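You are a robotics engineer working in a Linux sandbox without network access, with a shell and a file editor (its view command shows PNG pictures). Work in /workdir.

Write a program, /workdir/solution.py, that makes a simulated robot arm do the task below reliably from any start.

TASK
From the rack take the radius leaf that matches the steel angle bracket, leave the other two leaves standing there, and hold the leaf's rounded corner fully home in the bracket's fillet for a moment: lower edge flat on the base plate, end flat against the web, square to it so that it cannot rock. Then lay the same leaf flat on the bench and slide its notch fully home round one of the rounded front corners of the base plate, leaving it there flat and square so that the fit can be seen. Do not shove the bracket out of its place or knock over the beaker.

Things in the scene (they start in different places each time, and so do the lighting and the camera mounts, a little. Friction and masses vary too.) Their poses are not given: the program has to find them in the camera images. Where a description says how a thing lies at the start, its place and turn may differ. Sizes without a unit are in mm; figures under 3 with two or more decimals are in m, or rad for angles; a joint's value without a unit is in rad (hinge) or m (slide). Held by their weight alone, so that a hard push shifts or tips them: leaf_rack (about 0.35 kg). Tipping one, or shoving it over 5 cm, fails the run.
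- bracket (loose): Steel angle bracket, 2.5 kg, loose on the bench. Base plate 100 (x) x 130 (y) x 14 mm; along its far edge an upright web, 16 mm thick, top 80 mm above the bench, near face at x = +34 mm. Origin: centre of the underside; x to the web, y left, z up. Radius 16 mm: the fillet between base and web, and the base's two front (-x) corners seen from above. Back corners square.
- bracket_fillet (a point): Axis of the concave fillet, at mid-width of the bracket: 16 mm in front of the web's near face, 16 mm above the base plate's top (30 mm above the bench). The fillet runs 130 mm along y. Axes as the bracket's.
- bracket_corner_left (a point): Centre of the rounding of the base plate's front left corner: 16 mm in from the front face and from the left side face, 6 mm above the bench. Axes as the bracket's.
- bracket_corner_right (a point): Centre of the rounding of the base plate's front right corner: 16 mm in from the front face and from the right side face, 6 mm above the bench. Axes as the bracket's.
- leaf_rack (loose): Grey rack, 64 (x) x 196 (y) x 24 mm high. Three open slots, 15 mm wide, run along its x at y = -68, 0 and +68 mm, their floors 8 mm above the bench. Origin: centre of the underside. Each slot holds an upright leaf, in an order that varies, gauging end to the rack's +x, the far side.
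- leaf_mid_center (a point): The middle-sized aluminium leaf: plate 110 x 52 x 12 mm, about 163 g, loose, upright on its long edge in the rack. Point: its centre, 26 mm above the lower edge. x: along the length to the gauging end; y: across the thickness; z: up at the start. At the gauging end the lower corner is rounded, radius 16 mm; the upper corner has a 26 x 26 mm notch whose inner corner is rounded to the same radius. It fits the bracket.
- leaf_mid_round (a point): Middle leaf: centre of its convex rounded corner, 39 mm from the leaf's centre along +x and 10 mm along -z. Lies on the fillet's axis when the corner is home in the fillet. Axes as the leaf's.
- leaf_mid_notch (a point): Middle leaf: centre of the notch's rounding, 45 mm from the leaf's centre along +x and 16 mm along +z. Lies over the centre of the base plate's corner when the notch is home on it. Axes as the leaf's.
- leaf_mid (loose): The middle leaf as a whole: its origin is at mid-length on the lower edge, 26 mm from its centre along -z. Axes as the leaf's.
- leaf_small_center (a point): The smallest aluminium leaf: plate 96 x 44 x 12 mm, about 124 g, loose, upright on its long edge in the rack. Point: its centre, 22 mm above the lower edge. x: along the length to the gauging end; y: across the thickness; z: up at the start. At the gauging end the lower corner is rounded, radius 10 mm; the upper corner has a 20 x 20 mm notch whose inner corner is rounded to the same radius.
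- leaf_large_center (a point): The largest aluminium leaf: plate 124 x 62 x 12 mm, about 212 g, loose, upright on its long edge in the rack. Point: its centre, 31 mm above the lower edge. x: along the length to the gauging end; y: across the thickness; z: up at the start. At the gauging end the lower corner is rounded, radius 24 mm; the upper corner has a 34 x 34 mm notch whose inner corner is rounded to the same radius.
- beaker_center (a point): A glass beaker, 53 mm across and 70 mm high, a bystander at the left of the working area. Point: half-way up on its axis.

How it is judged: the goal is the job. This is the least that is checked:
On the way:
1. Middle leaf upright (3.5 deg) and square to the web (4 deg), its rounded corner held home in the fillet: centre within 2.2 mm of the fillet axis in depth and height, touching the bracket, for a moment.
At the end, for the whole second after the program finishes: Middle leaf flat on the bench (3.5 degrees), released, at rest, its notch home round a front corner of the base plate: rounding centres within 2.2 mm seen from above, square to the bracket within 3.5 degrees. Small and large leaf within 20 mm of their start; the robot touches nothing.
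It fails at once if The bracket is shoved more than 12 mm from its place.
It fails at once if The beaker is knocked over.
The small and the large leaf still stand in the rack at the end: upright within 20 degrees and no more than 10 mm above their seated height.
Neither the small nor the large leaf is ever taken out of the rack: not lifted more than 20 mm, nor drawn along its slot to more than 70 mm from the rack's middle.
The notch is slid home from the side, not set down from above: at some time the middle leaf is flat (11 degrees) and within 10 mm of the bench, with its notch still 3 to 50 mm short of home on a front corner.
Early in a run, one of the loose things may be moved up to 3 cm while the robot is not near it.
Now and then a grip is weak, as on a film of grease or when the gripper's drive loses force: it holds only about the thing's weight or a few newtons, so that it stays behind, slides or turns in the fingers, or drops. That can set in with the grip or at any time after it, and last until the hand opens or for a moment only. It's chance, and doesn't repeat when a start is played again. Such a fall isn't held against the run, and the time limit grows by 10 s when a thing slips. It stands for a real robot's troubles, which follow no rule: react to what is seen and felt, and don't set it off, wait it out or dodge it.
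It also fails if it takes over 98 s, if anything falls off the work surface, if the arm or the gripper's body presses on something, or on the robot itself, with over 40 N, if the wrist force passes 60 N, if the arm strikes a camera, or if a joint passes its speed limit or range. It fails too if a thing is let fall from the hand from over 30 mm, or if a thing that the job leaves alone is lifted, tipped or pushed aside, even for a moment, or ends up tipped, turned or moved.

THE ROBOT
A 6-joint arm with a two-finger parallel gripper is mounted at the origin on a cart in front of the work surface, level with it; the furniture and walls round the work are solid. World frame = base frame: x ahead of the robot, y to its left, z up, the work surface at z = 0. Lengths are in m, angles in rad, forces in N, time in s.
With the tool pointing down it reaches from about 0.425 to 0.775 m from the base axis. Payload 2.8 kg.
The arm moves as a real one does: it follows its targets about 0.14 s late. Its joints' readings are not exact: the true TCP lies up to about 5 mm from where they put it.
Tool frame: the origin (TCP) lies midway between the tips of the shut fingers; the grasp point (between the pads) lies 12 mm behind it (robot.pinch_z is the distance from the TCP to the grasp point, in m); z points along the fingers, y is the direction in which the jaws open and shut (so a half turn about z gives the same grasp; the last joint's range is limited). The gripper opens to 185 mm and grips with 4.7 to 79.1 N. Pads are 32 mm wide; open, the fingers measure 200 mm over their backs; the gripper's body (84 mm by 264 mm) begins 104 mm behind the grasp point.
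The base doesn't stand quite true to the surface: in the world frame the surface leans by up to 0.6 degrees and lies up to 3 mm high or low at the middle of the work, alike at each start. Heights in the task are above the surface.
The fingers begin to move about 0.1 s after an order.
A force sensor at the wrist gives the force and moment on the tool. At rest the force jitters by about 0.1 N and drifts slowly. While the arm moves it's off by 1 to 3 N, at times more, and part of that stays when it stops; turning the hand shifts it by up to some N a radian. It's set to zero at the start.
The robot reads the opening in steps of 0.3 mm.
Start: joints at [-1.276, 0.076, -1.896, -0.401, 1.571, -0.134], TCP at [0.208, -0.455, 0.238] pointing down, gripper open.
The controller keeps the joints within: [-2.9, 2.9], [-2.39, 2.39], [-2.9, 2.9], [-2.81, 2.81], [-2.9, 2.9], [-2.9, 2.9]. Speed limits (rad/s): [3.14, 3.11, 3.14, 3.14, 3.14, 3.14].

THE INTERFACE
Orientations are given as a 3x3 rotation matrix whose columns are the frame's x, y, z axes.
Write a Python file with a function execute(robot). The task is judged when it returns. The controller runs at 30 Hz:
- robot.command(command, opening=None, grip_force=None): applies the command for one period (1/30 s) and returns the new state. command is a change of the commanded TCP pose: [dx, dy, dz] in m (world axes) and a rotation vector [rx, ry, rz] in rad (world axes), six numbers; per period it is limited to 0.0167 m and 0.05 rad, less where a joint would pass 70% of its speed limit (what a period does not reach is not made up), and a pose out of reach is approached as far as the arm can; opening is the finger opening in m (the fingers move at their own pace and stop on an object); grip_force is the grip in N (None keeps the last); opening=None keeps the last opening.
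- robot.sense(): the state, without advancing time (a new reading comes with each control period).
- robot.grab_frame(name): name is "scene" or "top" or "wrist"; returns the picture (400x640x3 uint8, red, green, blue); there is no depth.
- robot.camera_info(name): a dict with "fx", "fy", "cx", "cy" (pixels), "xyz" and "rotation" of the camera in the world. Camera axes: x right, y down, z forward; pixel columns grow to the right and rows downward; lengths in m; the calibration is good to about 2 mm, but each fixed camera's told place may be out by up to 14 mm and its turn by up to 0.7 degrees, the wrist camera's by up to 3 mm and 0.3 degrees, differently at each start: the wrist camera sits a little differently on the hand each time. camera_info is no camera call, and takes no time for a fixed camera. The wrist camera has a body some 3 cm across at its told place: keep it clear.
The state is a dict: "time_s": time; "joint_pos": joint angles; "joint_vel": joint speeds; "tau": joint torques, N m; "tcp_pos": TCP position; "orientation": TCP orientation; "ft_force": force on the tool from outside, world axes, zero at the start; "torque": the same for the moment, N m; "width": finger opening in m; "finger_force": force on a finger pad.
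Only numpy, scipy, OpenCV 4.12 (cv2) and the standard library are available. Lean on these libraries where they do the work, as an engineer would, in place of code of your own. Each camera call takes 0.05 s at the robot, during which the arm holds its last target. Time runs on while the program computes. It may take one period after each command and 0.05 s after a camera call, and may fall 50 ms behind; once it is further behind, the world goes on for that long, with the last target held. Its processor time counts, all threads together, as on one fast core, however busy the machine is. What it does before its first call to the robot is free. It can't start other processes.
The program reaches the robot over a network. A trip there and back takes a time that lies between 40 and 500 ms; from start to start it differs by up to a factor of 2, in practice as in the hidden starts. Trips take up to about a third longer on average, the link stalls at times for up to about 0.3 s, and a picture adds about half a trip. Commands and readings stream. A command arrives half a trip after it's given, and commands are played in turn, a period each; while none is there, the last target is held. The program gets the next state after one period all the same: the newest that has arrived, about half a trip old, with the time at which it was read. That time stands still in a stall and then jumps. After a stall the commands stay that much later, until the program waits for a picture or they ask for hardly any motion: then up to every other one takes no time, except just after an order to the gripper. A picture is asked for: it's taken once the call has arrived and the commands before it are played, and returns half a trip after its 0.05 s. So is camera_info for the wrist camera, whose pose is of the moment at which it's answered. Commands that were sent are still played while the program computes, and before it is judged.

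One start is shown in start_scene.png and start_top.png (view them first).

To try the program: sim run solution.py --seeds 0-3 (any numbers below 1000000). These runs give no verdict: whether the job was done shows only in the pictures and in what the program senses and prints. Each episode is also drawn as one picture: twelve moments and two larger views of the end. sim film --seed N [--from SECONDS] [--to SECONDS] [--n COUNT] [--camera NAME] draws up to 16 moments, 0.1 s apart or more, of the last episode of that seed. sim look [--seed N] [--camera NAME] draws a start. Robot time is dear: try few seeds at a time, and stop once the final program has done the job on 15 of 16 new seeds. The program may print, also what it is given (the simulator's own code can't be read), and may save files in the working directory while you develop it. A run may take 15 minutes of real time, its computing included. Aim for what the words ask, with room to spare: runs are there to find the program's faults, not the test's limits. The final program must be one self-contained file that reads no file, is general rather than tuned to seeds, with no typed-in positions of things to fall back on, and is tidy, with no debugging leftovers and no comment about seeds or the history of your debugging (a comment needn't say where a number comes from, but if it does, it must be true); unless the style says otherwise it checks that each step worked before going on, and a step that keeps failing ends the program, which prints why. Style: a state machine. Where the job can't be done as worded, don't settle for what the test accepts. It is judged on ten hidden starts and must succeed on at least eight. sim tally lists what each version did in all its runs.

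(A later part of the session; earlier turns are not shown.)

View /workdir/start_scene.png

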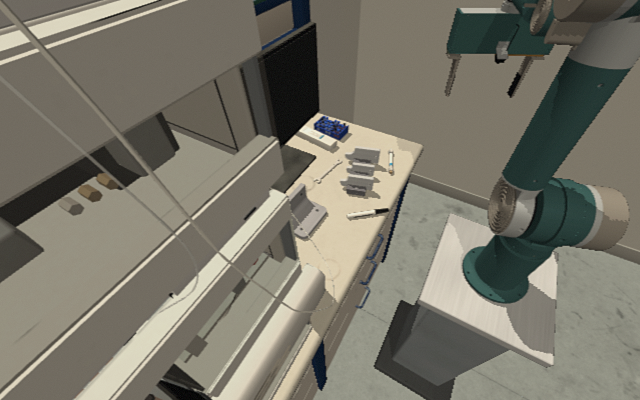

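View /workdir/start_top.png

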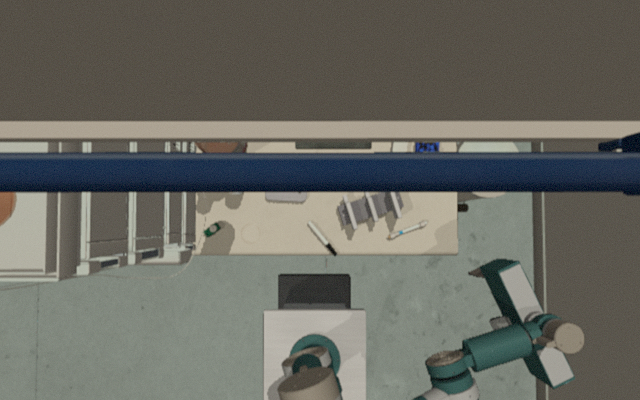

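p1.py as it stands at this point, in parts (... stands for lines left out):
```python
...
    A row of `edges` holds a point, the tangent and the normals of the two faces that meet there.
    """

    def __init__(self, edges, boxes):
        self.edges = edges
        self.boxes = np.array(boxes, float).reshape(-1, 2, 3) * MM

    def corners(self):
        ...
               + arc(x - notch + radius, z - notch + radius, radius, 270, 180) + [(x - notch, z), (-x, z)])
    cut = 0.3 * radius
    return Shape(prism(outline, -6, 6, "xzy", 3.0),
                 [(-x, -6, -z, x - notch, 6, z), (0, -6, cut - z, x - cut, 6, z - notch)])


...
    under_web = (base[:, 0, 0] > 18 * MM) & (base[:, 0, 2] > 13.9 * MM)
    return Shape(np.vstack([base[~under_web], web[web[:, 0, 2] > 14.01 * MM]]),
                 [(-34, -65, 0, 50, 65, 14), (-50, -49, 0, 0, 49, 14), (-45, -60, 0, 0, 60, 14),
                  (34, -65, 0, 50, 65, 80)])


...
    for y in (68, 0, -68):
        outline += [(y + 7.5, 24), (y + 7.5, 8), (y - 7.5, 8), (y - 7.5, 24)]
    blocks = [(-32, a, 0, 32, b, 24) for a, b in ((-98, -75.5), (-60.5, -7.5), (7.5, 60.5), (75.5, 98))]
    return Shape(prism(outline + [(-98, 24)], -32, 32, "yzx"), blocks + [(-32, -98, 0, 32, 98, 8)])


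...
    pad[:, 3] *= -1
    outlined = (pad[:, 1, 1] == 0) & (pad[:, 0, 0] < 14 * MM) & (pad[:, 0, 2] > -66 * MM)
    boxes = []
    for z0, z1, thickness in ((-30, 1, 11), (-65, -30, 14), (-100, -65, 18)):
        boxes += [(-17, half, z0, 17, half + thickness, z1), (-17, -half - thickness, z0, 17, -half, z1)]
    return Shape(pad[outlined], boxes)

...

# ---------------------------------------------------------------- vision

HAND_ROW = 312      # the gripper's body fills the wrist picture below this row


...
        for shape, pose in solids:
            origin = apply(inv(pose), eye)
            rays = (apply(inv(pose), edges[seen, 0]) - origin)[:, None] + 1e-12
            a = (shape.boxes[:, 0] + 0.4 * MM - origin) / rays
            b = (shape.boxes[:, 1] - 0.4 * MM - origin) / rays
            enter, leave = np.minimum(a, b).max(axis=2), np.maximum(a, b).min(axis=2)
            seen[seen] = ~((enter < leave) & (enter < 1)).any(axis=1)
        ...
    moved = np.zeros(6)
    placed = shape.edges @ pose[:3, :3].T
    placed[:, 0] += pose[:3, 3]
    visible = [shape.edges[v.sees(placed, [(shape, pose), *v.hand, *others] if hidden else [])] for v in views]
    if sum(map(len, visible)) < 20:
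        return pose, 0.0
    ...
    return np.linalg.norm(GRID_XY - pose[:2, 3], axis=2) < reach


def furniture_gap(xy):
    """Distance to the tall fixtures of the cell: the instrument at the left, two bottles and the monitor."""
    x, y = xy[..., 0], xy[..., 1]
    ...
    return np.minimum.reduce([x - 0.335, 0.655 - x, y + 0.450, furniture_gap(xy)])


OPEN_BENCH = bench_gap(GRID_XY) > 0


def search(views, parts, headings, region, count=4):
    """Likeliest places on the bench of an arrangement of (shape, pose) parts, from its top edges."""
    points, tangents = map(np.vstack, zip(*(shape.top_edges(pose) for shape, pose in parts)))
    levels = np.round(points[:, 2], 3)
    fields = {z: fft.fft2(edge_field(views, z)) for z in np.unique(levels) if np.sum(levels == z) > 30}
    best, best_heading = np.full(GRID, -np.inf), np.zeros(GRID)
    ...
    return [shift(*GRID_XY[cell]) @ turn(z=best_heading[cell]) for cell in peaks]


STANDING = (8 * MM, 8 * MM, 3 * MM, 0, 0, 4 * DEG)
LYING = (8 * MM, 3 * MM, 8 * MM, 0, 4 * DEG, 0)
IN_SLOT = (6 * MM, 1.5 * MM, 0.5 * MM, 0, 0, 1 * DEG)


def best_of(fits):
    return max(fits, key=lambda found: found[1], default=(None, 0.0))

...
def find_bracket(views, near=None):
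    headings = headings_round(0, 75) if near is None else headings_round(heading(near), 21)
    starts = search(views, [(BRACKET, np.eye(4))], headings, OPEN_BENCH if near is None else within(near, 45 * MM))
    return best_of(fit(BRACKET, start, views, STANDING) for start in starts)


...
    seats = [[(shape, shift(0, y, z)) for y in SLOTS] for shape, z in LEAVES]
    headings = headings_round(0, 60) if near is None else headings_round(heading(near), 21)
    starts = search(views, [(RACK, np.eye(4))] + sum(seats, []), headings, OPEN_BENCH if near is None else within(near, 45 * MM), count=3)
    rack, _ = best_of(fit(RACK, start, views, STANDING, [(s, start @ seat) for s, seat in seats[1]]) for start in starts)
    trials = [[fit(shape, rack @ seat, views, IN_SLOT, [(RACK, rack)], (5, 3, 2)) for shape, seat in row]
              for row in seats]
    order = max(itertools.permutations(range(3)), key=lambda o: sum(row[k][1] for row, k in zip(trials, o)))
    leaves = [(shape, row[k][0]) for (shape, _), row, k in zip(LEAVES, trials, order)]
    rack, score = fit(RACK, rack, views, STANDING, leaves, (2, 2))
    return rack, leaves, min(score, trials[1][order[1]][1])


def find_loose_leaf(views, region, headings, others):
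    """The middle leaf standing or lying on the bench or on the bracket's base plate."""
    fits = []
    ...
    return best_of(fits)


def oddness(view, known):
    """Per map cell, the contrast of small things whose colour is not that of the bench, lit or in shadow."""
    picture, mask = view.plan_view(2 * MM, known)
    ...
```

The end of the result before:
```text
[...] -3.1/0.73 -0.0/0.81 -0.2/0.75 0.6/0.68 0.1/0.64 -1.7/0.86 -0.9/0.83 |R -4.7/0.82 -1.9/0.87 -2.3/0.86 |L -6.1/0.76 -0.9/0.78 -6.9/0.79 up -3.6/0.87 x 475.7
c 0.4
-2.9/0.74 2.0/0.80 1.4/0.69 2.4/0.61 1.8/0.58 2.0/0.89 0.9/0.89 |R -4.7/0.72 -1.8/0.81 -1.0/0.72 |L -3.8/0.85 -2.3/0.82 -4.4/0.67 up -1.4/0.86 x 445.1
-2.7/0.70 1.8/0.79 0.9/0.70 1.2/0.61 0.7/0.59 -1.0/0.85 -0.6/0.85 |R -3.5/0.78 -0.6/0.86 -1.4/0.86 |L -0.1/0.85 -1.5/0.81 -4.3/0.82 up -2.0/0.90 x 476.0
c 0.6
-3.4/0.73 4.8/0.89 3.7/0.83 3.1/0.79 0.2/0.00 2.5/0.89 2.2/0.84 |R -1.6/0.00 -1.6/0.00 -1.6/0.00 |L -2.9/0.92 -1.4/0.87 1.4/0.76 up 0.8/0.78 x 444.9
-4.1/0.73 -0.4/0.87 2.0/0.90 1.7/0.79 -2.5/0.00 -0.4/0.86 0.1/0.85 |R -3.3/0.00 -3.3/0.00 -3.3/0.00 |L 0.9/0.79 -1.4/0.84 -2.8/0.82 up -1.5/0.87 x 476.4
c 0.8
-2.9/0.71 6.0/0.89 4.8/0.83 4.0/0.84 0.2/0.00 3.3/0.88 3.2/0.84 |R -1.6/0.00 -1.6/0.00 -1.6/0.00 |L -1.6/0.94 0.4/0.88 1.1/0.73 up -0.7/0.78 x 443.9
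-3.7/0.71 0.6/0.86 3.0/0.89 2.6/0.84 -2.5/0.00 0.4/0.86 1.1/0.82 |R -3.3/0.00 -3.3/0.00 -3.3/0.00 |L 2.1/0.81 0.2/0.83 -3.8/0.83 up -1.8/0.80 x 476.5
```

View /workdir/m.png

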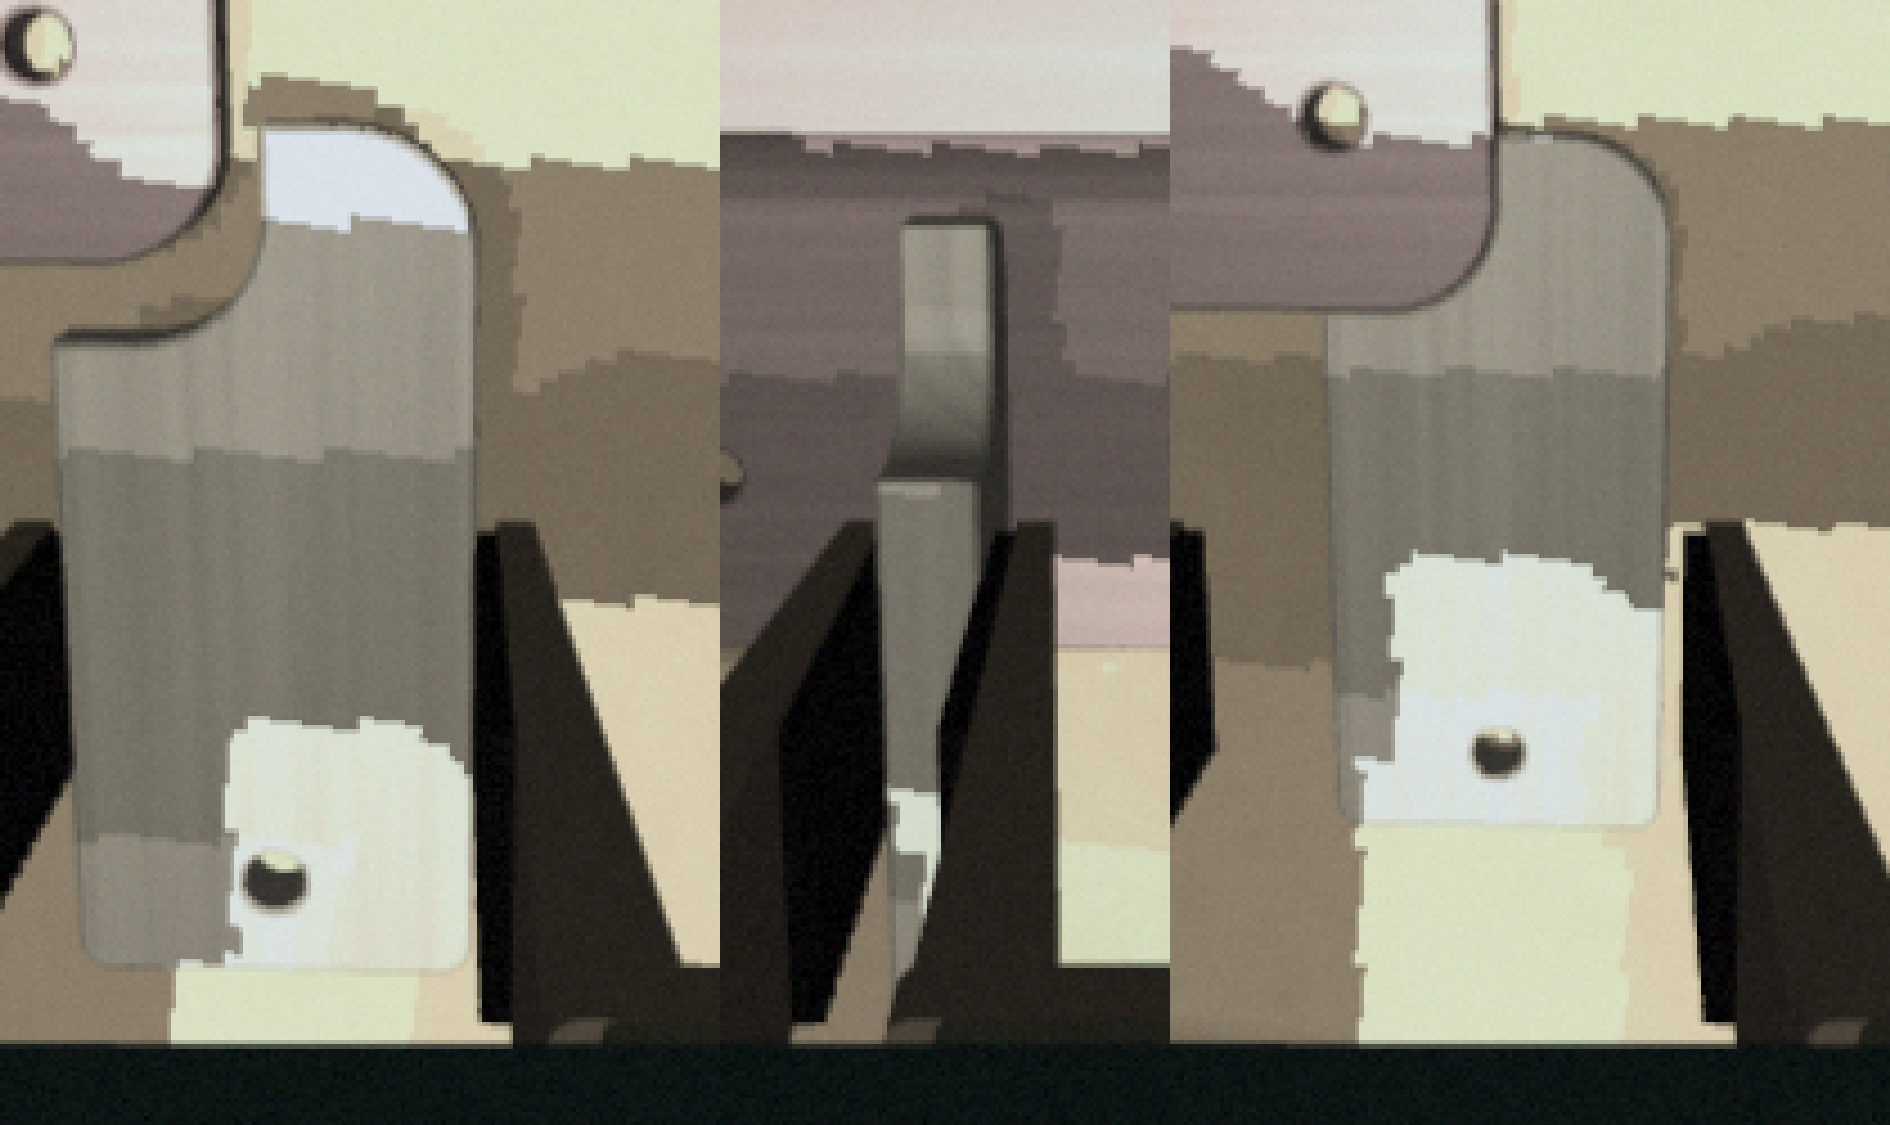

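```bash
cd /workdir; python3 - <<'E'
s=open('p1.py').read()
def cut(a,b,new):
    global s
    i=s.index(a);j=s.index(b,i);s=s[:i]+new+s[j:]
def rep(a,b):
    global s
    assert a in s,a
    s=s.replace(a,b)
rep('''    def __init__(self, edges, boxes):
        self.edges = edges
''','''    def __init__(self, edges, boxes, bevel=0.0):
        """`boxes` are in mm, and so is `bevel`: how far inside the sharp edge its picture lies."""
        self.edges = edges.copy()
        self.edges[:, 0] -= bevel * MM * (edges[:, 2] + edges[:, 3])
''')
rep("x - cut, 6, z - notch)])","x - cut, 6, z - notch)], bevel=0.55)")
rep("(34, -65, 0, 50, 65, 80)])","(34, -65, 0, 50, 65, 80)], bevel=0.2)")
rep("[(-32, -98, 0, 32, 98, 8)])","[(-32, -98, 0, 32, 98, 8)], bevel=0.4)")
rep("+ 0.4 * MM - origin","+ 0.9 * MM - origin");rep("- 0.4 * MM - origin","- 0.9 * MM - origin")
rep("levels = np.round(points[:, 2], 3)","levels = np.round(points[:, 2], 4)")
rep("((-30, 1, 11), (-65, -30, 14), (-100, -65, 18))","((-30, 1, 11), (-65, -30, 14), (-100, -65, 18), (-116, -96, 80))")
rep("boxes += [(-17, half, z0, 17, half + thickness, z1), (-17, -half - thickness, z0, 17, -half, z1)]","boxes += [(-18, half - 1, z0, 18, half + thickness, z1), (-18, -half - thickness, z0, 18, 1 - half, z1)]")
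rep("HAND_ROW = 312","HAND_ROW = 328")
rep("""[(shape, pose), *v.hand, *others] if hidden else [])""","""[(shape, pose), *v.hand, *others] if hidden else [])""")
cut("def furniture_gap","OPEN_BENCH =",'''def wall_gap(points):
    """Distance, seen from above, to the cell's tall fixtures: the instrument at the left, the monitor, the big jar."""
    x, y = points[..., 0], points[..., 1]
    return np.minimum.reduce([0.370 - y, 0.715 - x, np.hypot(x - 0.690, y - 0.290) - 0.080])


def fixture_gap(points):
    """The same, with the low fixtures too: the things along the back of the bench and the small bottle."""
    x, y = points[..., 0], points[..., 1]
    return np.minimum.reduce([wall_gap(points), 0.655 - x, np.hypot(x - 0.585, y - 0.320) - 0.030])


def edge_gap(points):
    """Distance to the bench's front and right edges."""
    return np.minimum(points[..., 0] - 0.335, points[..., 1] + 0.450)


''')
rep("OPEN_BENCH = bench_gap(GRID_XY) > 0","OPEN_BENCH = (edge_gap(GRID_XY) > 0) & (fixture_gap(GRID_XY) > 0)")
rep("LYING = (8 * MM, 3 * MM, 8 * MM, 0, 4 * DEG, 0)","RESTING = {0: (8 * MM, 8 * MM, 0.3 * MM, 0, 0, 4 * DEG)}\nLYING = (8 * MM, 0.3 * MM, 8 * MM, 0, 4 * DEG, 0)")
cut("STANDING = ","def best_of",'''# How far a pose may be out, along and about the thing's own axes.
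ON_BENCH = (8 * MM, 8 * MM, 3 * MM, 0, 0, 4 * DEG)
IN_SLOT = (6 * MM, 1.5 * MM, 0.5 * MM, 0, 0, 1 * DEG)
STANDING = (8 * MM, 8 * MM, 0.3 * MM, 0, 0, 4 * DEG)
LYING = (8 * MM, 0.3 * MM, 8 * MM, 0, 4 * DEG, 0)
PROPPED = (8 * MM, 8 * MM, 8 * MM, 10 * DEG, 5 * DEG, 10 * DEG)


''')
rep("views, STANDING) for","views, ON_BENCH) for");rep("fit(RACK, start, views, STANDING","fit(RACK, start, views, ON_BENCH");rep("fit(RACK, rack, views, STANDING","fit(RACK, rack, views, ON_BENCH")
cut("def find_loose_leaf","def oddness",'''def find_loose_leaf(views, region, headings, level, others):
    """The middle leaf on the bench at `level`, in a slot or on the base plate; failing that, propped on something."""
    standing = [(shift(z=level + floor + 26 * MM), STANDING) for floor in (0, 8 * MM, 14 * MM)]
    lying = [(shift(z=level + floor) @ flat(face), LYING) for floor in (0, 14 * MM) for face in (1, -1)]
    fits = []
    for rest, freedom in lying + standing:
        starts = search(views, [(LEAF, rest)], headings, region, count=3)
        fits += [fit(LEAF, start @ rest, views, freedom, others) for start in starts]
    if best_of(fits)[1] < FOUND:
        likely = sorted(fits, key=lambda found: -found[1])[:8]
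        fits += [fit(LEAF, pose, views, PROPPED, others, (10, 8, 6, 5, 4, 3, 2, 2)) for pose, _ in likely]
    return best_of(fits)


''')
rep("def best_of","FOUND = 0.62        # the share of its edges that must be seen for the leaf to count as found\n\n\ndef best_of")
open('p1.py','w').write(s)

s=open('p2.py').read()
rep('''        fixtures = (furniture_gap(GRID_XY) < 0) | (GRID_XY[..., 0] > 0.655)
        beside_bracket = np.maximum(clutter, (rack > 0) | fixtures)
''','''        fixtures = fixture_gap(GRID_XY) < 0
        beside_bracket = np.maximum(clutter * (grown(angle, 7.5 * MM) == 0), (rack > 0) | fixtures)
''')
rep("50 * MM * fixtures, furniture_height(GRID_XY)]","0.1 * fixtures, 1.0 * (wall_gap(GRID_XY) < 0)]")
rep("[bench_gap(GRID_XY[::5, ::5]) > 35 * MM]","[OPEN_BENCH[::5, ::5]]")
rep("1 - bench_gap(floor).min(axis=1) / (15 * MM)","1 - edge_gap(floor).min(axis=1) / (15 * MM)")
rep("-bench_gap(apply","-edge_gap(apply");rep("1 - bench_gap(home","1 - edge_gap(home")
rep("def best_site",'''def kept_clear(tool):
    """The tool pose, drawn towards the middle of the bench if the hand would come near a tall fixture."""
    while wall_gap(apply(tool, HAND_HULL)).min() < 12 * MM:
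        inward = np.array([0.45, -0.05]) - tool[:2, 3]
        if np.linalg.norm(inward) < 5 * MM:
            break
        tool = shift(*(4 * MM * inward / np.linalg.norm(inward))) @ tool
    return tool


def best_site''')
cut("    def release(","# ------",'''    def release(self, opening):
        self.held_width = None
        travel = abs(opening - self.state["width"])
        self.opening, self.force = opening, FIRM
        for _ in range(int((0.2 + travel / 0.15) / PERIOD)):
            self.step()


''')
rep("ARM_LAG = 0.14\n","ARM_LAG = 0.14\nFIRM, LIGHT = 30.0, 5.0     # grips: to carry the leaf, and to let it slide and turn until it is seated\n")
rep("def grip(self, width, force)","def grip(self, width)");rep("self.opening, self.force = 0.0, force","self.opening, self.force = 0.0, FIRM")
cut("FIRM, LIGHT = 30.0, 5.0         #","def spot_of",'''SURVEY = ((0.48, -0.25), (0.44, -0.07), (0.51, 0.06), (0.46, 0.18))     # where the hand stops to view the bench
SURVEY_HEIGHT = 0.24
LOOK_HEIGHT = 0.115
UPRIGHT_GRASP = shift(-3 * MM, 0, -2 * MM) @ DOWN       # the tool in the frame of the standing leaf
FLAT_GRASP = shift(-8 * MM, 0, 3.5 * MM) @ DOWN         # the tool in the frame of the spot where the leaf lies
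FLAT_OPENING = 64 * MM
TIP_ANGLE = 21 * DEG            # well past the 13 degrees at which the standing leaf overbalances
RUN_IN = 10 * MM                # of the slide, along each face of the notch
LATEST_RETRY = 72.0             # after this time a loose fit cannot be redone within the time limit


''')
rep("class Corner:",'''def end_grasps(face):
    """The two tool poses, in the leaf's frame, that pinch its ends at 45 degrees to both its face and its edge."""
    tool = shift(0, face * 7.5 * MM, -11.5 * MM) @ turn(x=-face * np.pi / 4)
    return [tool @ turn(z=side * np.pi / 2) @ DOWN for side in (1, -1)]


def wrist_can_turn_to(tool):
    bearing = np.arctan2(tool[1, 3], tool[0, 3]) - 0.15      # the arm stands to one side of the first joint's axis
    return abs(heading(turn(z=-bearing) @ tool)) < 160 * DEG


class Corner:''')
rep("patch(-27, 7, -39, 39)])","patch(-24, 8, -40, 40)])")
cut("class Job:","def execute",'''class Job:
    """The state machine. Each state is a method that checks its own result and returns the next state.

    survey -> inspect_rack -> pick_upright -> inspect_bracket -> gauge_fillet -> lay_down -> find_leaf
    -> pick_flat -> slide_home -> check_fit. A slip leads, by way of put_down if the leaf is still held,
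    to find_leaf, which goes on according to how the leaf rests and what remains to be done.
    """

    VISITS = 6

    def __init__(self, robot):
        self.arm = Arm(robot)
        info = robot.camera_info("wrist")
        self.lens = np.array([[info["fx"], 0, info["cx"]], [0, info["fy"], info["cy"]], [0, 0, 1]])
        self.mount = inv(self.arm.pose()) @ make_pose(info["xyz"], info["rotation"])
        self.bracket = self.rack = self.leaves = self.clutter = self.room = self.corner = None
        self.level = 0.0            # height of the bench, as last measured
        self.leaf = None            # where the middle leaf was last known to be
        self.in_hand = None         # its pose in the tool frame while it is held
        self.fillet_checked = False

    def run(self):
        state, visits = self.survey, {}
        while state:
            name = state.__name__
            visits[name] = visits.get(name, 0) + 1
            if visits[name] > self.VISITS:
                raise Failure(f"the step '{name}' keeps failing")
            self.say(name)
            try:
                state = state()
            except Dropped:
                self.say("the leaf has slipped out of the fingers")
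                self.leaf, self.in_hand = self.arm.pose() @ self.in_hand, None
                state = self.search_for_leaf

    def say(self, text):
        print(f"{self.arm.state['time_s']:5.1f} s  {text}")

    # ---- shared actions

    def look(self):
        rgb = self.arm.picture()
        view = View(rgb, self.lens, self.arm.pose(), self.mount, self.arm.state["width"])
        if self.in_hand is not None:
            view.hand.append((LEAF, view.tool @ self.in_hand))
        return view

    def view_bench(self):
        self.arm.opening = 0.185
        self.arm.move(at_height(self.arm.target, max(SURVEY_HEIGHT - 0.05, self.arm.target[2, 3])))
        views = []
        for x, y in SURVEY:
            self.arm.move(*self.way_to(self.arm.target, shift(x, y, SURVEY_HEIGHT) @ DOWN), speed=0.5)
            views.append(self.look())
            self.arm.synchronise()
        return views

    def rack_parts(self):
        return [(RACK, self.rack), self.leaves[0], self.leaves[2]]

    def fixed_parts(self):
        return [(BRACKET, self.bracket), *self.rack_parts()]

    def map_room(self):
        self.room = Room(self.clutter, self.bracket, self.rack_parts())

    def refit_bracket(self, view):
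        """Refine the bracket's pose from a close view; say whether it was there."""
        bracket, score = fit(BRACKET, self.bracket, [view], ON_BENCH)
        print("   bracket", bracket[:3, 3] / MM, round(heading(bracket) / DEG, 1), round(score, 2)) #DBG
        if score > 0.45:
            self.bracket = bracket
        return score > 0.45

    @staticmethod
    def way_to(start, goal):
        """Waypoints that keep the last joint within its range and the hand off the tall fixtures."""
        way = difference(start, goal)
        if abs(heading(goal) - heading(start)) > 170 * DEG:
            middle = shift(*(start[:3, 3] + way[:3] / 2)) @ turn(z=(heading(goal) + heading(start)) / 2) @ DOWN
            return [kept_clear(middle), goal]
        gaps = [wall_gap(apply(displaced(start, share * way), HAND_HULL)).min() for share in np.linspace(0, 1, 12)]
        if min(gaps) > min(gaps[0], gaps[-1], 12 * MM) - 2 * MM:
            return [goal]
        return [kept_clear(displaced(start, share * way)) for share in (0.25, 0.5, 0.75)] + [goal]

    def travel(self, goal, margin=16 * MM):
        """Rise, cross the bench just above whatever is in the way, and come down to the goal."""
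        if not wrist_can_turn_to(goal):
            raise Failure("the leaf lies so that the wrist cannot turn to it")
        start = self.arm.target
        half = max(self.arm.state["width"], self.arm.opening) / 2 / MM + 10
        points = patch(-17, 17, -half, half)
        if self.in_hand is not None:
            points = np.vstack([points, apply(self.in_hand, LEAF.edges[::8, 0])])
        hang = max(-(points @ pose[2, :3]).min() for pose in (start, goal))
        way = self.way_to(start, goal)
        top = max(self.room.height_along(points, a, b) for a, b in zip([start, *way], way))
        height = max(top + hang + margin, goal[2, 3])
        self.arm.move(at_height(start, max(height, start[2, 3])), *(at_height(pose, height) for pose in way), goal)

    def slipped(self, view):
        """Measure the leaf in the fingers; say whether it has moved in them by more than can be allowed for."""
        expected = view.tool @ self.in_hand
        if expected[2, 2] > 0.7:
            loose, tight = (5 * MM, 0.5 * MM, 5 * MM, 0, 5 * DEG, 0), (4 * MM, 0.3 * MM, 0, 0, 0, 0)
        else:
            loose, tight = (5 * MM, 3 * MM, 0.5 * MM, 0, 0.5 * DEG, 5 * DEG), (4 * MM, 0, 0.5 * MM, 0, 0.3 * DEG, 0)
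        held = view.hand.pop()
        free, free_score = fit(LEAF, expected, [view], loose, [(BRACKET, self.bracket)], (10, 7, 5, 3, 2, 2))
        seen, score = fit(LEAF, expected, [view], tight, [(BRACKET, self.bracket)], (8, 6, 4, 3, 2, 2))
        view.hand.append(held)
        moved = difference(np.eye(4), inv(expected) @ free)
        print("   in hand", moved[:3] / MM, moved[3:] / DEG, round(free_score, 2), "tight", difference(np.eye(4), inv(expected) @ seen) * ([1e3] * 3 + [57.3] * 3), round(score, 2), round(self.arm.state["finger_force"], 1)) #DBG
        if score < 0.5 or (free_score > score + 0.05 and np.linalg.norm(moved[3:]) > 4.5 * DEG):
            self.say("the leaf has moved in the fingers")
            return True
        self.in_hand = inv(view.tool) @ seen
        return False

    def touch_down(self, reach, overrun, threshold=1.2):
        """Lower the hand until it bears. Returns the pose of the touch (or None) and the force in free air."""
        zero = self.arm.force_at_rest()
        z0 = self.arm.target[2, 3] #DBG
        contact = self.arm.creep(-UP, reach, overrun, lambda force: force[2] - zero[2] > threshold)
        print("   touch down", None if contact is None else np.array([z0 - contact[2, 3], contact[2, 3]]) / MM, self.arm.state["ft_force"] - zero) #DBG
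        return contact, zero

    def push(self, direction, normals, reach, zero):
        """Slide the leaf until a face with one of the normals stops it, telling that from the drag on it."""
        def stopped(force):
            load = force - zero
            return any(-load @ n > 1.2 + 0.5 * np.linalg.norm(np.cross(load, n)) for n in normals)
        p0 = self.arm.target[:3, 3] #DBG
        c = self.arm.creep(direction, reach, 1.1 * MM, stopped) #DBG
        print("   push", None if c is None else (c[:3, 3] - p0) @ direction / MM, np.array([-(self.arm.state["ft_force"] - zero) @ n for n in [*normals, -UP]])) #DBG
        return c #DBG
        return self.arm.creep(direction, reach, 1.1 * MM, stopped)

    def take(self, width):
        """Shut the fingers on the leaf; say whether it is between them."""
        if self.arm.grip(width):
            self.in_hand = inv(self.arm.pose()) @ self.leaf
            return True
        self.say("the fingers did not shut on the leaf")
        self.arm.release(width + 14 * MM)
        return False

    def let_go(self, opening):
        """Open the fingers and draw them back along their length."""
        self.leaf, self.in_hand = self.arm.pose() @ self.in_hand, None
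        self.arm.release(opening)
        self.arm.move(self.arm.target @ shift(z=-40 * MM), speed=0.2)

    def fillet_pose(self):
        """The leaf home in the fillet, as near the bracket's middle as leaves room for the hand."""
        def cost(y):
            tool = self.bracket @ shift(-21 * MM, y, 40 * MM) @ UPRIGHT_GRASP
            hand = np.vstack([apply(tool @ shift(x), HAND_HULL) for x in (0, -20 * MM)])
            tail = apply(self.bracket, patch(-90, -55, y / MM - 8, y / MM + 8))
            return (self.room.hand_cost(hand) + 0.3 * self.room.floor_cost(tail, spare_bracket=True)
                    + reach_cost(tool[:3, 3]) + 2 * abs(y))
        return self.bracket @ shift(-21 * MM, min(np.arange(-50, 51, 10) * MM, key=cost), 40 * MM)

    def best_corner(self, faces):
        print("    corners", [round(float(c.cost(self.room, self.bracket)), 2) for c in CORNERS]) #DBG
        return min((c for c in CORNERS if c.face in faces), key=lambda c: c.cost(self.room, self.bracket))

    # ---- the states of the job

    def survey(self):
        views = self.view_bench()
        # The fingers show how the camera really sits on the hand.
        errors = []
        for view in views:
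            seen, score = fit(*view.hand[0], [view], (2 * MM,) * 3 + (0.1 * DEG, 0.1 * DEG, 0.2 * DEG),
                              spans=(8, 6, 4, 3, 2, 2), hidden=False)
            if score > 0.6:
                errors.append(difference(np.eye(4), inv(view.tool) @ seen))
        if errors:
            self.mount = inv(displaced(np.eye(4), np.median(errors, axis=0))) @ self.mount
        for view in views:
            view.camera = view.tool @ self.mount
        self.bracket, bracket_score = find_bracket(views)
        self.rack, self.leaves, rack_score = find_rack(views)
        print("   ", self.bracket[:3, 3] / MM, round(heading(self.bracket) / DEG, 1), round(bracket_score, 2), self.rack[:3, 3] / MM, round(rack_score, 2), "trip", round(self.arm.trip(), 2)) #DBG
        if min(bracket_score, rack_score) < 0.4:
            self.say("the bracket or the rack was not seen clearly")
            return self.survey
        self.leaf = self.leaves[1][1]
        self.clutter = clutter_map(views, self.fixed_parts() + [self.leaves[1]])
        self.map_room()
        return self.inspect_rack

    def inspect_rack(self):
        """Look at the rack again from close by: it may have been moved."""
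        self.arm.opening = 0.11
        self.travel(at_height(self.leaf @ shift(x=-20 * MM) @ UPRIGHT_GRASP, LOOK_HEIGHT))
        rack, leaves, score = find_rack([self.look()], self.rack)
        print("   ", rack[:3, 3] / MM, round(score, 2), leaves[1][1][:3, 3] / MM) #DBG
        if score < 0.55:
            self.say("the middle leaf was not recognised in the rack")
            return self.survey
        moved = np.linalg.norm((leaves[1][1] - self.leaf)[:2, 3])
        self.rack, self.leaves, self.leaf = rack, leaves, leaves[1][1]
        self.map_room()
        return self.inspect_rack if moved > 10 * MM else self.pick_upright

    def pick_upright(self):
        arm = self.arm
        grasp = self.leaf @ UPRIGHT_GRASP
        arm.opening = 36 * MM
        self.travel(shift(z=45 * MM) @ grasp)
        arm.move(grasp, speed=0.15)
        if not self.take(12 * MM):
            return self.search_for_leaf
        arm.move(shift(z=24 * MM) @ arm.target, speed=0.1)
        return self.lay_down if self.fillet_checked else self.inspect_bracket

    def inspect_bracket(self):
        """Look at the bracket and its surroundings again: they may have been moved."""
        self.travel(kept_clear(self.fillet_pose() @ shift(-20 * MM, 0, 80 * MM) @ inv(self.in_hand)))
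        view = self.look()
        if self.slipped(view):
            return self.put_down
        bracket, score = find_bracket([view], self.bracket)
        print("   ", bracket[:3, 3] / MM, round(heading(bracket) / DEG, 1), round(score, 2)) #DBG
        if score < 0.45:
            bracket, score = find_bracket([view])
        if score < 0.45:
            self.say("the bracket was not recognised")
            return self.inspect_bracket
        self.bracket, self.level = bracket, bracket[2, 3]
        near_clutter = grown(self.clutter > 0.5, 32 * MM)
        self.clutter = np.maximum(self.clutter, 0.7 * near_clutter * clutter_map([view], self.fixed_parts()))
        self.map_room()
        return self.gauge_fillet

    def gauge_fillet(self):
        """Set the leaf on the base plate, slide it up to the web and hold it pressed into the fillet."""
        arm = self.arm
        seat = inv(self.bracket) @ self.fillet_pose()
        hover = self.bracket @ seat @ shift(-16 * MM, 0, 18 * MM) @ inv(self.in_hand)
        arm.move(at_height(hover, arm.target[2, 3]), hover, speed=0.2)
        view = self.look()
        if self.slipped(view):
            return self.put_down
        if not self.refit_bracket(view):
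            return self.inspect_bracket
        home = self.bracket @ seat
        forward = home[:3, 0]
        # In the light grip the leaf beds itself down flat, and it cannot press hard.
        arm.force = LIGHT
        above = home @ shift(-4 * MM, 0, 6 * MM) @ inv(self.in_hand)
        arm.move(shift(z=8 * MM) @ above, above, speed=0.04, blend=0)
        contact, zero = self.touch_down(13 * MM, 2.0 * MM, threshold=6.0)
        if contact is not None:
            arm.ease_to(contact, -UP, -0.2 * MM)
            contact = self.push(forward, [forward], 10 * MM, zero)
        if contact is not None:
            arm.ease_to(contact, forward, 1.0 * MM)
            arm.move(shift(*(0.3 * MM * forward - 0.9 * MM * UP)) @ arm.target, speed=0.005)
            view = self.look()
            load = arm.force_at_rest() - zero
            view.hand.pop()
            seen, score = fit(LEAF, home, [view], (3 * MM, 2 * MM, 0, 0, 0, 0), [(BRACKET, self.bracket)])
            short = (home - seen)[:3, 3] @ forward
            self.say(f"held in the fillet with {-load @ forward:.1f} N on the web and {load[2]:.1f} N on the plate")
            print("   short", short / MM, round(score, 2)) #DBG
            self.fillet_checked = min(-load @ forward, load[2]) > 0.7 and score > 0.5 and abs(short) < 2 * MM
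        if not self.fillet_checked:
            self.say("the leaf is not seated in the fillet")
            self.let_go(36 * MM)
            return self.find_leaf
        self.in_hand = inv(arm.pose()) @ seen
        arm.move(shift(*(-5 * MM * forward + 3 * MM * UP)) @ arm.target, speed=0.05)
        arm.force = FIRM
        arm.move(shift(*(-10 * MM * forward + 10 * MM * UP)) @ arm.target)
        return self.lay_down

    def lay_down(self):
        """Stand the leaf on one long edge, lean it on the lower finger and let that finger lower it."""
        arm = self.arm
        corner = self.best_corner((1, -1))
        face = corner.face
        site = best_site(self.room, patch(-58, 58, *sorted((face * 18, -face * 76)), spacing=10),
                         apply(tipped(np.eye(4), face, TIP_ANGLE) @ UPRIGHT_GRASP, HAND_HULL),
                         self.bracket @ corner.start @ shift(y=face * 32 * MM))
        print("   site", np.round(site[:3, 3] / MM), heading(site) / DEG) #DBG
        leaning = tipped(at_height(site, self.level), face, TIP_ANGLE) @ inv(self.in_hand)
        self.travel(shift(z=25 * MM) @ leaning)
        arm.force = LIGHT
        arm.move(shift(z=7 * MM) @ leaning, speed=0.05)
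        contact, _ = self.touch_down(13 * MM, 2.0 * MM)
        if contact is not None:
            arm.ease_to(contact, -UP, 0)
        # The leaf pivots where the plane of the lower pad meets the bench.
        tip = arm.target @ shift(y=face * 6 * MM)
        length = (tip[2, 3] - self.level) / np.cos(TIP_ANGLE)
        pivot = shift(*apply(tip, (0, 0, length))) @ turn(z=heading(site))
        self.leaf = pivot @ shift(-UPRIGHT_GRASP[0, 3], -face * 26 * MM) @ flat(face)
        arm.held_width = self.in_hand = None
        # The lower fingertip's distance from the pivot and its height, the hand's lean, and the opening.
        first = np.array([length * np.sin(TIP_ANGLE), length * np.cos(TIP_ANGLE), TIP_ANGLE, 12 * MM])
        last = np.array([56 * MM, 7 * MM, 12 * DEG, 70 * MM])
        for share in np.linspace(0, 1, 55)[1:]:
            out, up, lean, arm.opening = first + (last - first) * share ** 2 * (3 - 2 * share)
            tool = pivot @ shift(0, -face * out, up) @ turn(x=face * lean) @ shift(y=face * arm.opening / 2) @ DOWN
            arm.step(difference(arm.target, tool))
        arm.force = FIRM
        arm.move(shift(z=25 * MM) @ arm.target)
        return self.find_leaf

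    def find_leaf(self):
        """Measure the leaf where it is expected, and go on from how it rests."""
        expected = self.leaf
        self.arm.opening = 0.08
        self.travel(kept_clear(at_height(shift(*expected[:3, 3]) @ turn(z=heading(expected)) @ shift(x=-25 * MM) @ DOWN,
                                         expected[2, 3] + 65 * MM)))
        view = self.look()
        self.leaf, score = find_loose_leaf([view], within(expected, 40 * MM), headings_round(heading(expected), 21),
                                           self.level, self.fixed_parts())
        print("   leaf", difference(expected, self.leaf) * ([1e3] * 3 + [57] * 3), round(score, 2)) #DBG
        if score < FOUND:
            self.leaf = expected
            return self.search_for_leaf
        if self.leaf[2, 2] > np.cos(20 * DEG):
            return self.pick_upright
        if abs(self.leaf[2, 1]) < np.cos(30 * DEG):
            raise Failure("the leaf has come to rest on a slant at which it cannot be gripped")
        if not self.fillet_checked and self.lies_on_bench() and self.stand_up_plan()[0] < 0.7:
            return self.stand_up
        return self.pick_flat

    def lies_on_bench(self):
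        return abs(self.leaf[2, 1]) > np.cos(4 * DEG) and self.leaf[2, 3] < self.level + 9 * MM

    def pick_flat(self):
        """Grip the lying leaf across its width, after feeling with the fingertips for what it lies on."""
        arm = self.arm
        spot, _ = spot_of(self.leaf)
        grasp, on_bench = spot @ FLAT_GRASP, self.lies_on_bench()
        arm.opening = FLAT_OPENING
        self.travel(shift(z=25 * MM) @ grasp)
        arm.move(shift(z=1 * MM if on_bench else 12 * MM) @ grasp, speed=0.1)
        contact, _ = self.touch_down(11 * MM if on_bench else 15 * MM, 0.7 * MM)
        if contact is not None:
            if on_bench:
                self.level = contact[2, 3]
                self.leaf = at_height(self.leaf, self.level + 6 * MM)
            arm.move(at_height(grasp, contact[2, 3] + FLAT_GRASP[2, 3]))
        if not self.take(52 * MM):
            return self.search_for_leaf
        return self.slide_home if self.fillet_checked and on_bench else self.put_down

    def slide_home(self):
        """Set the leaf on the bench short of the corner and slide it in until both faces of the notch bear."""
        arm = self.arm
        _, face = spot_of(arm.pose() @ self.in_hand)
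        self.corner = self.best_corner((face,))

        def tool_at(spot, height):
            return shift(z=height) @ self.bracket @ spot @ flat(face) @ inv(self.in_hand)
        if np.linalg.norm((arm.target - tool_at(self.corner.start, 0))[:2, 3]) < 25 * MM:
            arm.move(at_height(tool_at(self.corner.start, 0), arm.target[2, 3] + 3 * MM), tool_at(self.corner.start, 18 * MM))
        else:
            self.travel(tool_at(self.corner.start, 18 * MM))
        view = self.look()
        if self.slipped(view):
            return self.put_down
        if not self.refit_bracket(view):
            raise Failure("the bracket's corner is not where it was seen")
        arm.force = LIGHT
        arm.move(tool_at(self.corner.start, 12 * MM), tool_at(self.corner.start, 4 * MM), speed=0.04, blend=0)
        contact, zero = self.touch_down(9 * MM, 1.2 * MM, threshold=2.2)
        if contact is not None:
            arm.ease_to(contact, -UP, -0.7 * MM)
        home = self.bracket @ self.corner.spot @ flat(face)
        normals = [home[:3, 0], home[:3, 2]]
        diagonal = sum(normals) / np.sqrt(2)
        arm.move(shift(*((RUN_IN - 1.5 * MM) * sum(normals))) @ arm.target, speed=0.015)
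        contact = self.push(diagonal, normals, 7 * MM, zero)
        load = arm.force_at_rest() - zero
        print("   load", np.array([-load @ n for n in [*normals, -UP]])) #DBG
        slack = max(normals, key=lambda normal: load @ normal)
        if contact is not None and -load @ slack < 1.0 + 0.3 * np.linalg.norm(np.cross(load, slack)):
            self.push(slack, [slack], 3.5 * MM, zero)
        self.let_go(FLAT_OPENING)
        return self.check_fit

    def check_fit(self):
        view = self.look()
        view.hand.append((LEAF, self.leaf))
        found = self.refit_bracket(view)
        view.hand.pop()
        spot, face = spot_of(self.leaf)
        self.leaf, score = fit(LEAF, at_height(spot, self.bracket[2, 3]) @ flat(face), [view], LYING,
                               [(BRACKET, self.bracket)], (10, 7, 5, 3, 2, 2))
        if not found or score < 0.55:
            self.say("the fit could not be seen")
            return self.find_leaf
        gap, skew = self.corner.error(self.bracket, self.leaf)
        print("   score", round(score, 2)) #DBG
        self.say(f"the notch is {gap / MM:.1f} mm from home and {skew / DEG:.1f} degrees out of square")
        if gap < 1.2 * MM and skew < 1.7 * DEG:
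            return None
        if self.arm.state["time_s"] > LATEST_RETRY:
            raise Failure("the fit is not close and there is no time to redo it")
        self.level = self.bracket[2, 3]
        return self.pick_flat

    # ---- the states that recover from a slip

    def put_down(self):
        """The leaf is held askew or was picked from an awkward place: set it on a free part of the bench."""
        arm = self.arm
        held = arm.pose() @ self.in_hand
        if held[2, 2] > 0.7:
            rest, opening, floor = shift(z=26 * MM), 36 * MM, patch(-65, 65, -30, 30, spacing=10)
            hands = [rest @ UPRIGHT_GRASP]
        else:
            face = spot_of(held)[1]
            rest, opening, floor = flat(face), FLAT_OPENING, patch(-75, 75, -42, 42, spacing=10)
            hands = [FLAT_GRASP]
            if not self.fillet_checked:
                hands += [pose @ end_grasps(face)[0] for pose in (rest, shift(z=26 * MM))]
        site = best_site(self.room, floor, np.vstack([apply(hand, HAND_HULL) for hand in hands]), held)
        leaf = at_height(site, self.level) @ rest
        place = shift(*apply(leaf, inv(self.in_hand)[:3, 3])) @ turn(z=heading(site)) @ DOWN
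        self.travel(shift(z=35 * MM) @ place, margin=35 * MM)
        arm.force = LIGHT
        arm.move(shift(z=4 * MM) @ place, speed=0.04)
        self.touch_down(5 * MM, 1.5 * MM, threshold=2.0)
        self.let_go(opening)
        self.leaf = leaf
        return self.find_leaf

    def search_for_leaf(self):
        """Look for a lost leaf: first round the place where it was lost, then over the whole bench."""
        arm = self.arm
        arm.held_width = self.in_hand = None
        arm.move(at_height(arm.target, max(arm.target[2, 3], LOOK_HEIGHT)))
        arm.opening = 0.185
        self.travel(kept_clear(shift(self.leaf[0, 3] - 20 * MM, self.leaf[1, 3], 0.16) @ DOWN))
        for views in (lambda: [self.look()], self.view_bench):
            region = OPEN_BENCH & ~within(self.leaves[0][1], 25 * MM) & ~within(self.leaves[2][1], 25 * MM)
            leaf, score = find_loose_leaf(views(), region, np.arange(-180, 180, 5) * DEG, self.level, self.fixed_parts())
            print("   search", leaf[:3, 3] / MM, leaf[2, :3], heading(leaf) / DEG, round(score, 2)) #DBG
            if score > FOUND - 0.07:
                self.leaf = leaf
                return self.find_leaf
        raise Failure("the leaf cannot be found")

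    def stand_up_plan(self):
        """The cost, the end grasp and the standing pose for standing the leaf up where it lies."""
        spot, face = spot_of(self.leaf)
        standing = spot @ shift(z=26 * MM)
        fingers = apply(spot, np.vstack([patch(x, x + 20, -35, 35) for x in (-75, 55)]))
        plans = []
        for grasp in end_grasps(face):
            tools = [pose @ grasp for pose in (self.leaf, standing)]
            cost = (self.room.hand_cost(np.vstack([apply(tool, HAND_HULL) for tool in tools]))
                    + self.room.floor_cost(fingers) + reach_cost(spot[:3, 3]) + 0.1 * abs(heading(tools[0])))
            plans.append((cost if all(map(wrist_can_turn_to, tools)) else np.inf, grasp, standing))
        print("   stand up", [p[0] for p in plans]) #DBG
        return min(plans, key=lambda plan: plan[0])

    def stand_up(self):
        """Pinch the fallen leaf by its ends with the hand leaning one way, and set it on edge leaning the other."""
        arm = self.arm
        _, grasp, standing = self.stand_up_plan()
        tool = self.leaf @ grasp
        arm.opening = 126 * MM
        self.travel(shift(z=70 * MM) @ tool)
        arm.move(shift(z=4 * MM) @ tool, speed=0.15)
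        contact, _ = self.touch_down(12 * MM, 0.7 * MM)
        if contact is not None:
            arm.move(at_height(tool, contact[2, 3] + 2 * MM))
        if not self.take(110 * MM):
            return self.search_for_leaf
        self.in_hand = inv(grasp)
        lift = arm.target[2, 3] - tool[2, 3]
        tool = shift(z=lift) @ standing @ grasp
        arm.move(shift(z=28 * MM) @ arm.target, shift(z=14 * MM) @ tool, shift(z=4 * MM) @ tool)
        contact, _ = self.touch_down(10 * MM, 0.7 * MM)
        if contact is not None:
            arm.ease_to(contact, -UP, 0)
        self.let_go(126 * MM)
        arm.move(shift(z=50 * MM) @ arm.target)
        return self.find_leaf


''')
open('p2.py','w').write(s)
E
sh mk.sh; sim run dev.py --seeds 8,11,0,2 | grep -v drawn
```

```text
seed 8: stopped at 16.15 s: the arm or the gripper's body pressed on something with over 40 N (gripper body/arm wrist3 on oven_right_c8) (16.15 s, 0.89 s of it while the program computed)
  peaks (forces smoothed over 0.04 s; joint_speed as a share of its limit): {'wrist_N': 41.61, 'joint_speed': 0.27}
  printed:
    tag 379673
      0.0 s  survey
        [423.48 236.67  -5.59] 39.1 0.74 [ 507.97 -207.14   -1.18] 0.66 trip 0.27
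      7.1 s  inspect_rack
        [ 506.86 -208.74   -1.11] 0.69 [ 506.74 -208.51   33.02]
     10.1 s  pick_upright
     12.4 s  inspect_bracket
       in hand [-0.51  0.08  2.73] [-0.    2.96 -0.  ] 0.81 tight [-2.23  0.08 -0.    0.    0.    0.  ] 0.74 29.9
        [423.14 237.39  -1.6 ] 39.1 0.76
     15.4 s  gauge_fillet
seed 11: ran (54.94 s, 1.16 s of it while the program computed)
  peaks (forces smoothed over 0.04 s; joint_speed as a share of its limit): {'wrist_N': 12.41, 'joint_speed': 0.47}
  printed:
    tag 377717
      0.0 s  survey
        [428.66 169.3   -6.33] 15.7 0.71 [ 540.25 -257.08   -0.66] 0.68 trip 0.29
      7.2 s  inspect_rack
        [ 539.22 -255.96   -0.71] 0.74 [ 539.23 -255.61   33.29]
     10.4 s  pick_upright
     12.8 s  inspect_bracket
       in hand [-0.06 -0.05  3.88] [-0.    0.43 -0.  ] 0.84 tight [-0.46  0.11 -0.   -0.   -0.    0.  ] 0.76 16.8
        [428.15 170.11   0.82] 16.0 0.63
     15.8 s  gauge_fillet
       in hand [ 0.14 -0.09  2.28] [-0.   -0.08 -0.  ] 0.83 tight [-0.33  0.07  0.   -0.   -0.   -0.  ] 0.79 16.8
       bracket [427.35 170.3    0.63] 16.0 0.61
       touch down [ 5.52 39.97] [-2.66 -1.01  9.56]
       push 5.432400805729094 [1.8  0.18]
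     25.2 s  held in the fillet with 7.3 N on the web and 10.0 N on the plate
       short -1.2033288864989369 0.71
     25.7 s  lay_down
        corners [3.21, 2.63, 0.9, 1.39]
       site [518. -83.   0.] 59.99999999999999
       touch down [ 7.2  25.46] [-0.48  0.38  2.45]
     33.7 s  find_leaf
       leaf [ 7.46 -5.22 -0.04  0.   -0.    0.19] 0.73
     35.2 s  pick_flat
       touch down [ 5.9  -0.63] [-0.01 -0.57  1.75]
     42.2 s  slide_home
        corners [3.21, 2.63, 0.9, 1.39]
       in hand [ 0.42 -2.59  0.81] [ 0.    0.1  -0.82] 0.73 tight [-0.1   0.    0.96  0.   -0.05 -0.  ] 0.64 30.0
       bracket [427.89 170.64  -2.03] 16.0 0.88
       touch down [3.96 0.83] [-0.53 -0.27  5.26]
       push 0.9959069000083113 [ 0.38  1.7  -0.03]
       load [ 1.47  5.08 -0.17]
       push 0.5107865550662657 [4.91 0.49]
     52.8 s  check_fit
       bracket [427.28 170.38  -2.33] 15.8 0.72
       score 0.83
     53.5 s  the notch is 0.7 mm from home and 0.2 degrees out of square
seed 0: ran (78.92 s, 3.38 s of it while the program computed)
  peaks (forces smoothed over 0.04 s; joint_speed as a share of its limit): {'wrist_N': 14.27, 'joint_speed': 0.44}
  printed:
    tag 410442
      0.0 s  survey
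        [445.88 128.51  -3.91] 9.8 0.63 [ 510.94 -128.94   -3.23] 0.67 trip 0.25
      6.8 s  inspect_rack
        [ 510.51 -129.93   -0.78] 0.57 [ 510.8  -129.88   33.27]
      9.7 s  pick_upright
     12.1 s  inspect_bracket
     12.6 s  the leaf has slipped out of the fingers
     12.6 s  search_for_leaf
       search [ 496.27 -254.62   -2.25] [-0.02 -0.99  0.11] 89.38705662029396 0.67
     14.2 s  find_leaf
       leaf [18.03 18.15  8.93  1.18 -0.36 -2.67] 0.38
     17.8 s  search_for_leaf
       search [ 505.53 -131.53   34.04] [0. 0. 1.] 24.936965326968174 0.83
     21.4 s  find_leaf
       leaf [ 0.52  0.26  5.97  0.    0.   -0.18] 0.64
     23.6 s  pick_upright
     26.0 s  inspect_bracket
       in hand [-0.53 -0.53 -4.52] [-0.    0.24 -0.  ] 0.77 tight [-0.08 -0.2  -0.   -0.    0.   -0.  ] 0.31 29.9
     28.3 s  the leaf has moved in the fingers
     28.3 s  put_down
       touch down None [2.07 1.63 0.59]
     34.5 s  find_leaf
       leaf [ 1.29  0.35  1.82  0.87  3.73 -0.89] 0.66
     35.8 s  pick_upright
     38.4 s  inspect_bracket
       in hand [ 0.15 -0.08  2.4 ] [ 0.   -2.16 -0.  ] 0.77 tight [-0.2   0.13  0.    0.   -0.    0.  ] 0.7 29.9
        [444.82 128.44  -1.24] 9.8 0.7
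     40.4 s  gauge_fillet
       in hand [ 0.2  -0.08  1.62] [ 0.   -2.26 -0.  ] 0.66 tight [-0.07  0.1  -0.   -0.    0.    0.  ] 0.61 29.9
       bracket [444.58 128.18   0.5 ] 9.8 0.64
       touch down [ 5.03 40.36] [1.48 0.62 7.34]
       push 5.504050451453537 [1.7  0.16]
     49.3 s  held in the fillet with 8.7 N on the web and 9.4 N on the plate
       short -1.133419862311275 0.65
     49.8 s  lay_down
        corners [0.94, 0.78, 1.39, 1.94]
       site [605. 155.   0.] 75.0
       touch down [ 3.03 27.99] [-0.62  0.13  2.08]
     56.7 s  find_leaf
       leaf [ 4.86 -2.73  0.05 -0.    0.   -0.17] 0.82
     58.5 s  pick_flat
       touch down [1.78 1.49] [-3.04 -0.27  3.07]
     63.2 s  slide_home
        corners [0.94, 0.78, 1.39, 1.94]
       in hand [ 1.13 -2.1   0.28] [ 0.   -0.16 -0.78] 0.6 tight [ 0.36  0.    0.34 -0.   -0.02 -0.  ] 0.51 30.0
       bracket [444.86 129.3    2.63] 9.5 0.64
       touch down [7.21 2.32] [-0.94 -0.9   4.97]
       push 1.8529103209712068 [0.01 1.89 0.4 ]
       load [1.94 5.33 0.94]
       push -0.9559672436201705 [4.95 1.14]
     76.7 s  check_fit
       bracket [445.87 129.27  -0.36] 9.6 0.71
       score 0.71
     77.4 s  the notch is 0.3 mm from home and 0.2 degrees out of square
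seed 2: ran (47.24 s, 1.16 s of it while the program computed)
  peaks (forces smoothed over 0.04 s; joint_speed as a share of its limit): {'wrist_N': 14.31, 'joint_speed': 0.44}
  printed:
    tag 393402
      0.0 s  survey
        [473.51  30.11  -4.14] -18.3 0.7 [ 501.13 -299.58   -2.09] 0.7 trip 0.19
      6.5 s  inspect_rack
        [ 500.42 -300.63   -0.66] 0.61 [ 474.55 -363.18   33.53]
     10.0 s  pick_upright
     12.2 s  inspect_bracket
       in hand [-0.29 -0.34  0.99] [0.   0.55 0.  ] 0.77 tight [-0.29 -0.17  0.   -0.   -0.    0.  ] 0.74 29.9
        [472.85  31.26  -1.15] -18.1 0.74
     14.8 s  gauge_fillet
       in hand [ 0.08 -0.26  1.49] [-0.   0.6  0. ] 0.79 tight [ 0.01 -0.11  0.    0.   -0.    0.  ] 0.76 29.9
       bracket [472.32  31.75  -0.79] -18.2 0.69
       touch down [ 3.94 40.63] [-2.23  0.09  8.89]
       push 5.28681809080461 [1.5  0.14]
     22.1 s  held in the fillet with 8.6 N on the web and 9.3 N on the plate
       short -0.3496672736394109 0.63
     22.6 s  lay_down
        corners [0.47, 0.69, 0.75, 0.28]
       site [555. 192.   0.] 15.000000000000002
       touch down [ 5.56 27.37] [-1.   -0.19  3.68]
     29.3 s  find_leaf
       leaf [-3.19  6.91  0.05  0.   -0.   -0.41] 0.68
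     31.0 s  pick_flat
       touch down [2.47 0.93] [-1.7  -0.25  2.72]
     35.0 s  slide_home
        corners [0.47, 0.69, 0.75, 0.28]
       in hand [ 1.17  3.   -0.2 ] [-0.    0.01  1.54] 0.77 tight [ 0.48  0.   -0.45  0.    0.06 -0.  ] 0.65 30.0
       bracket [472.89  29.79  -0.7 ] -18.4 0.7
       touch down [5.64 0.28] [-1.11  0.28  4.94]
       push 2.7958816674897036 [4.46 5.07 1.28]
       load [4.99 5.91 1.77]
     45.2 s  check_fit
       bracket [472.63  30.52  -1.  ] -18.2 0.71
       score 0.65
     45.9 s  the notch is 0.4 mm from home and 0.2 degrees out of square
4 run
```

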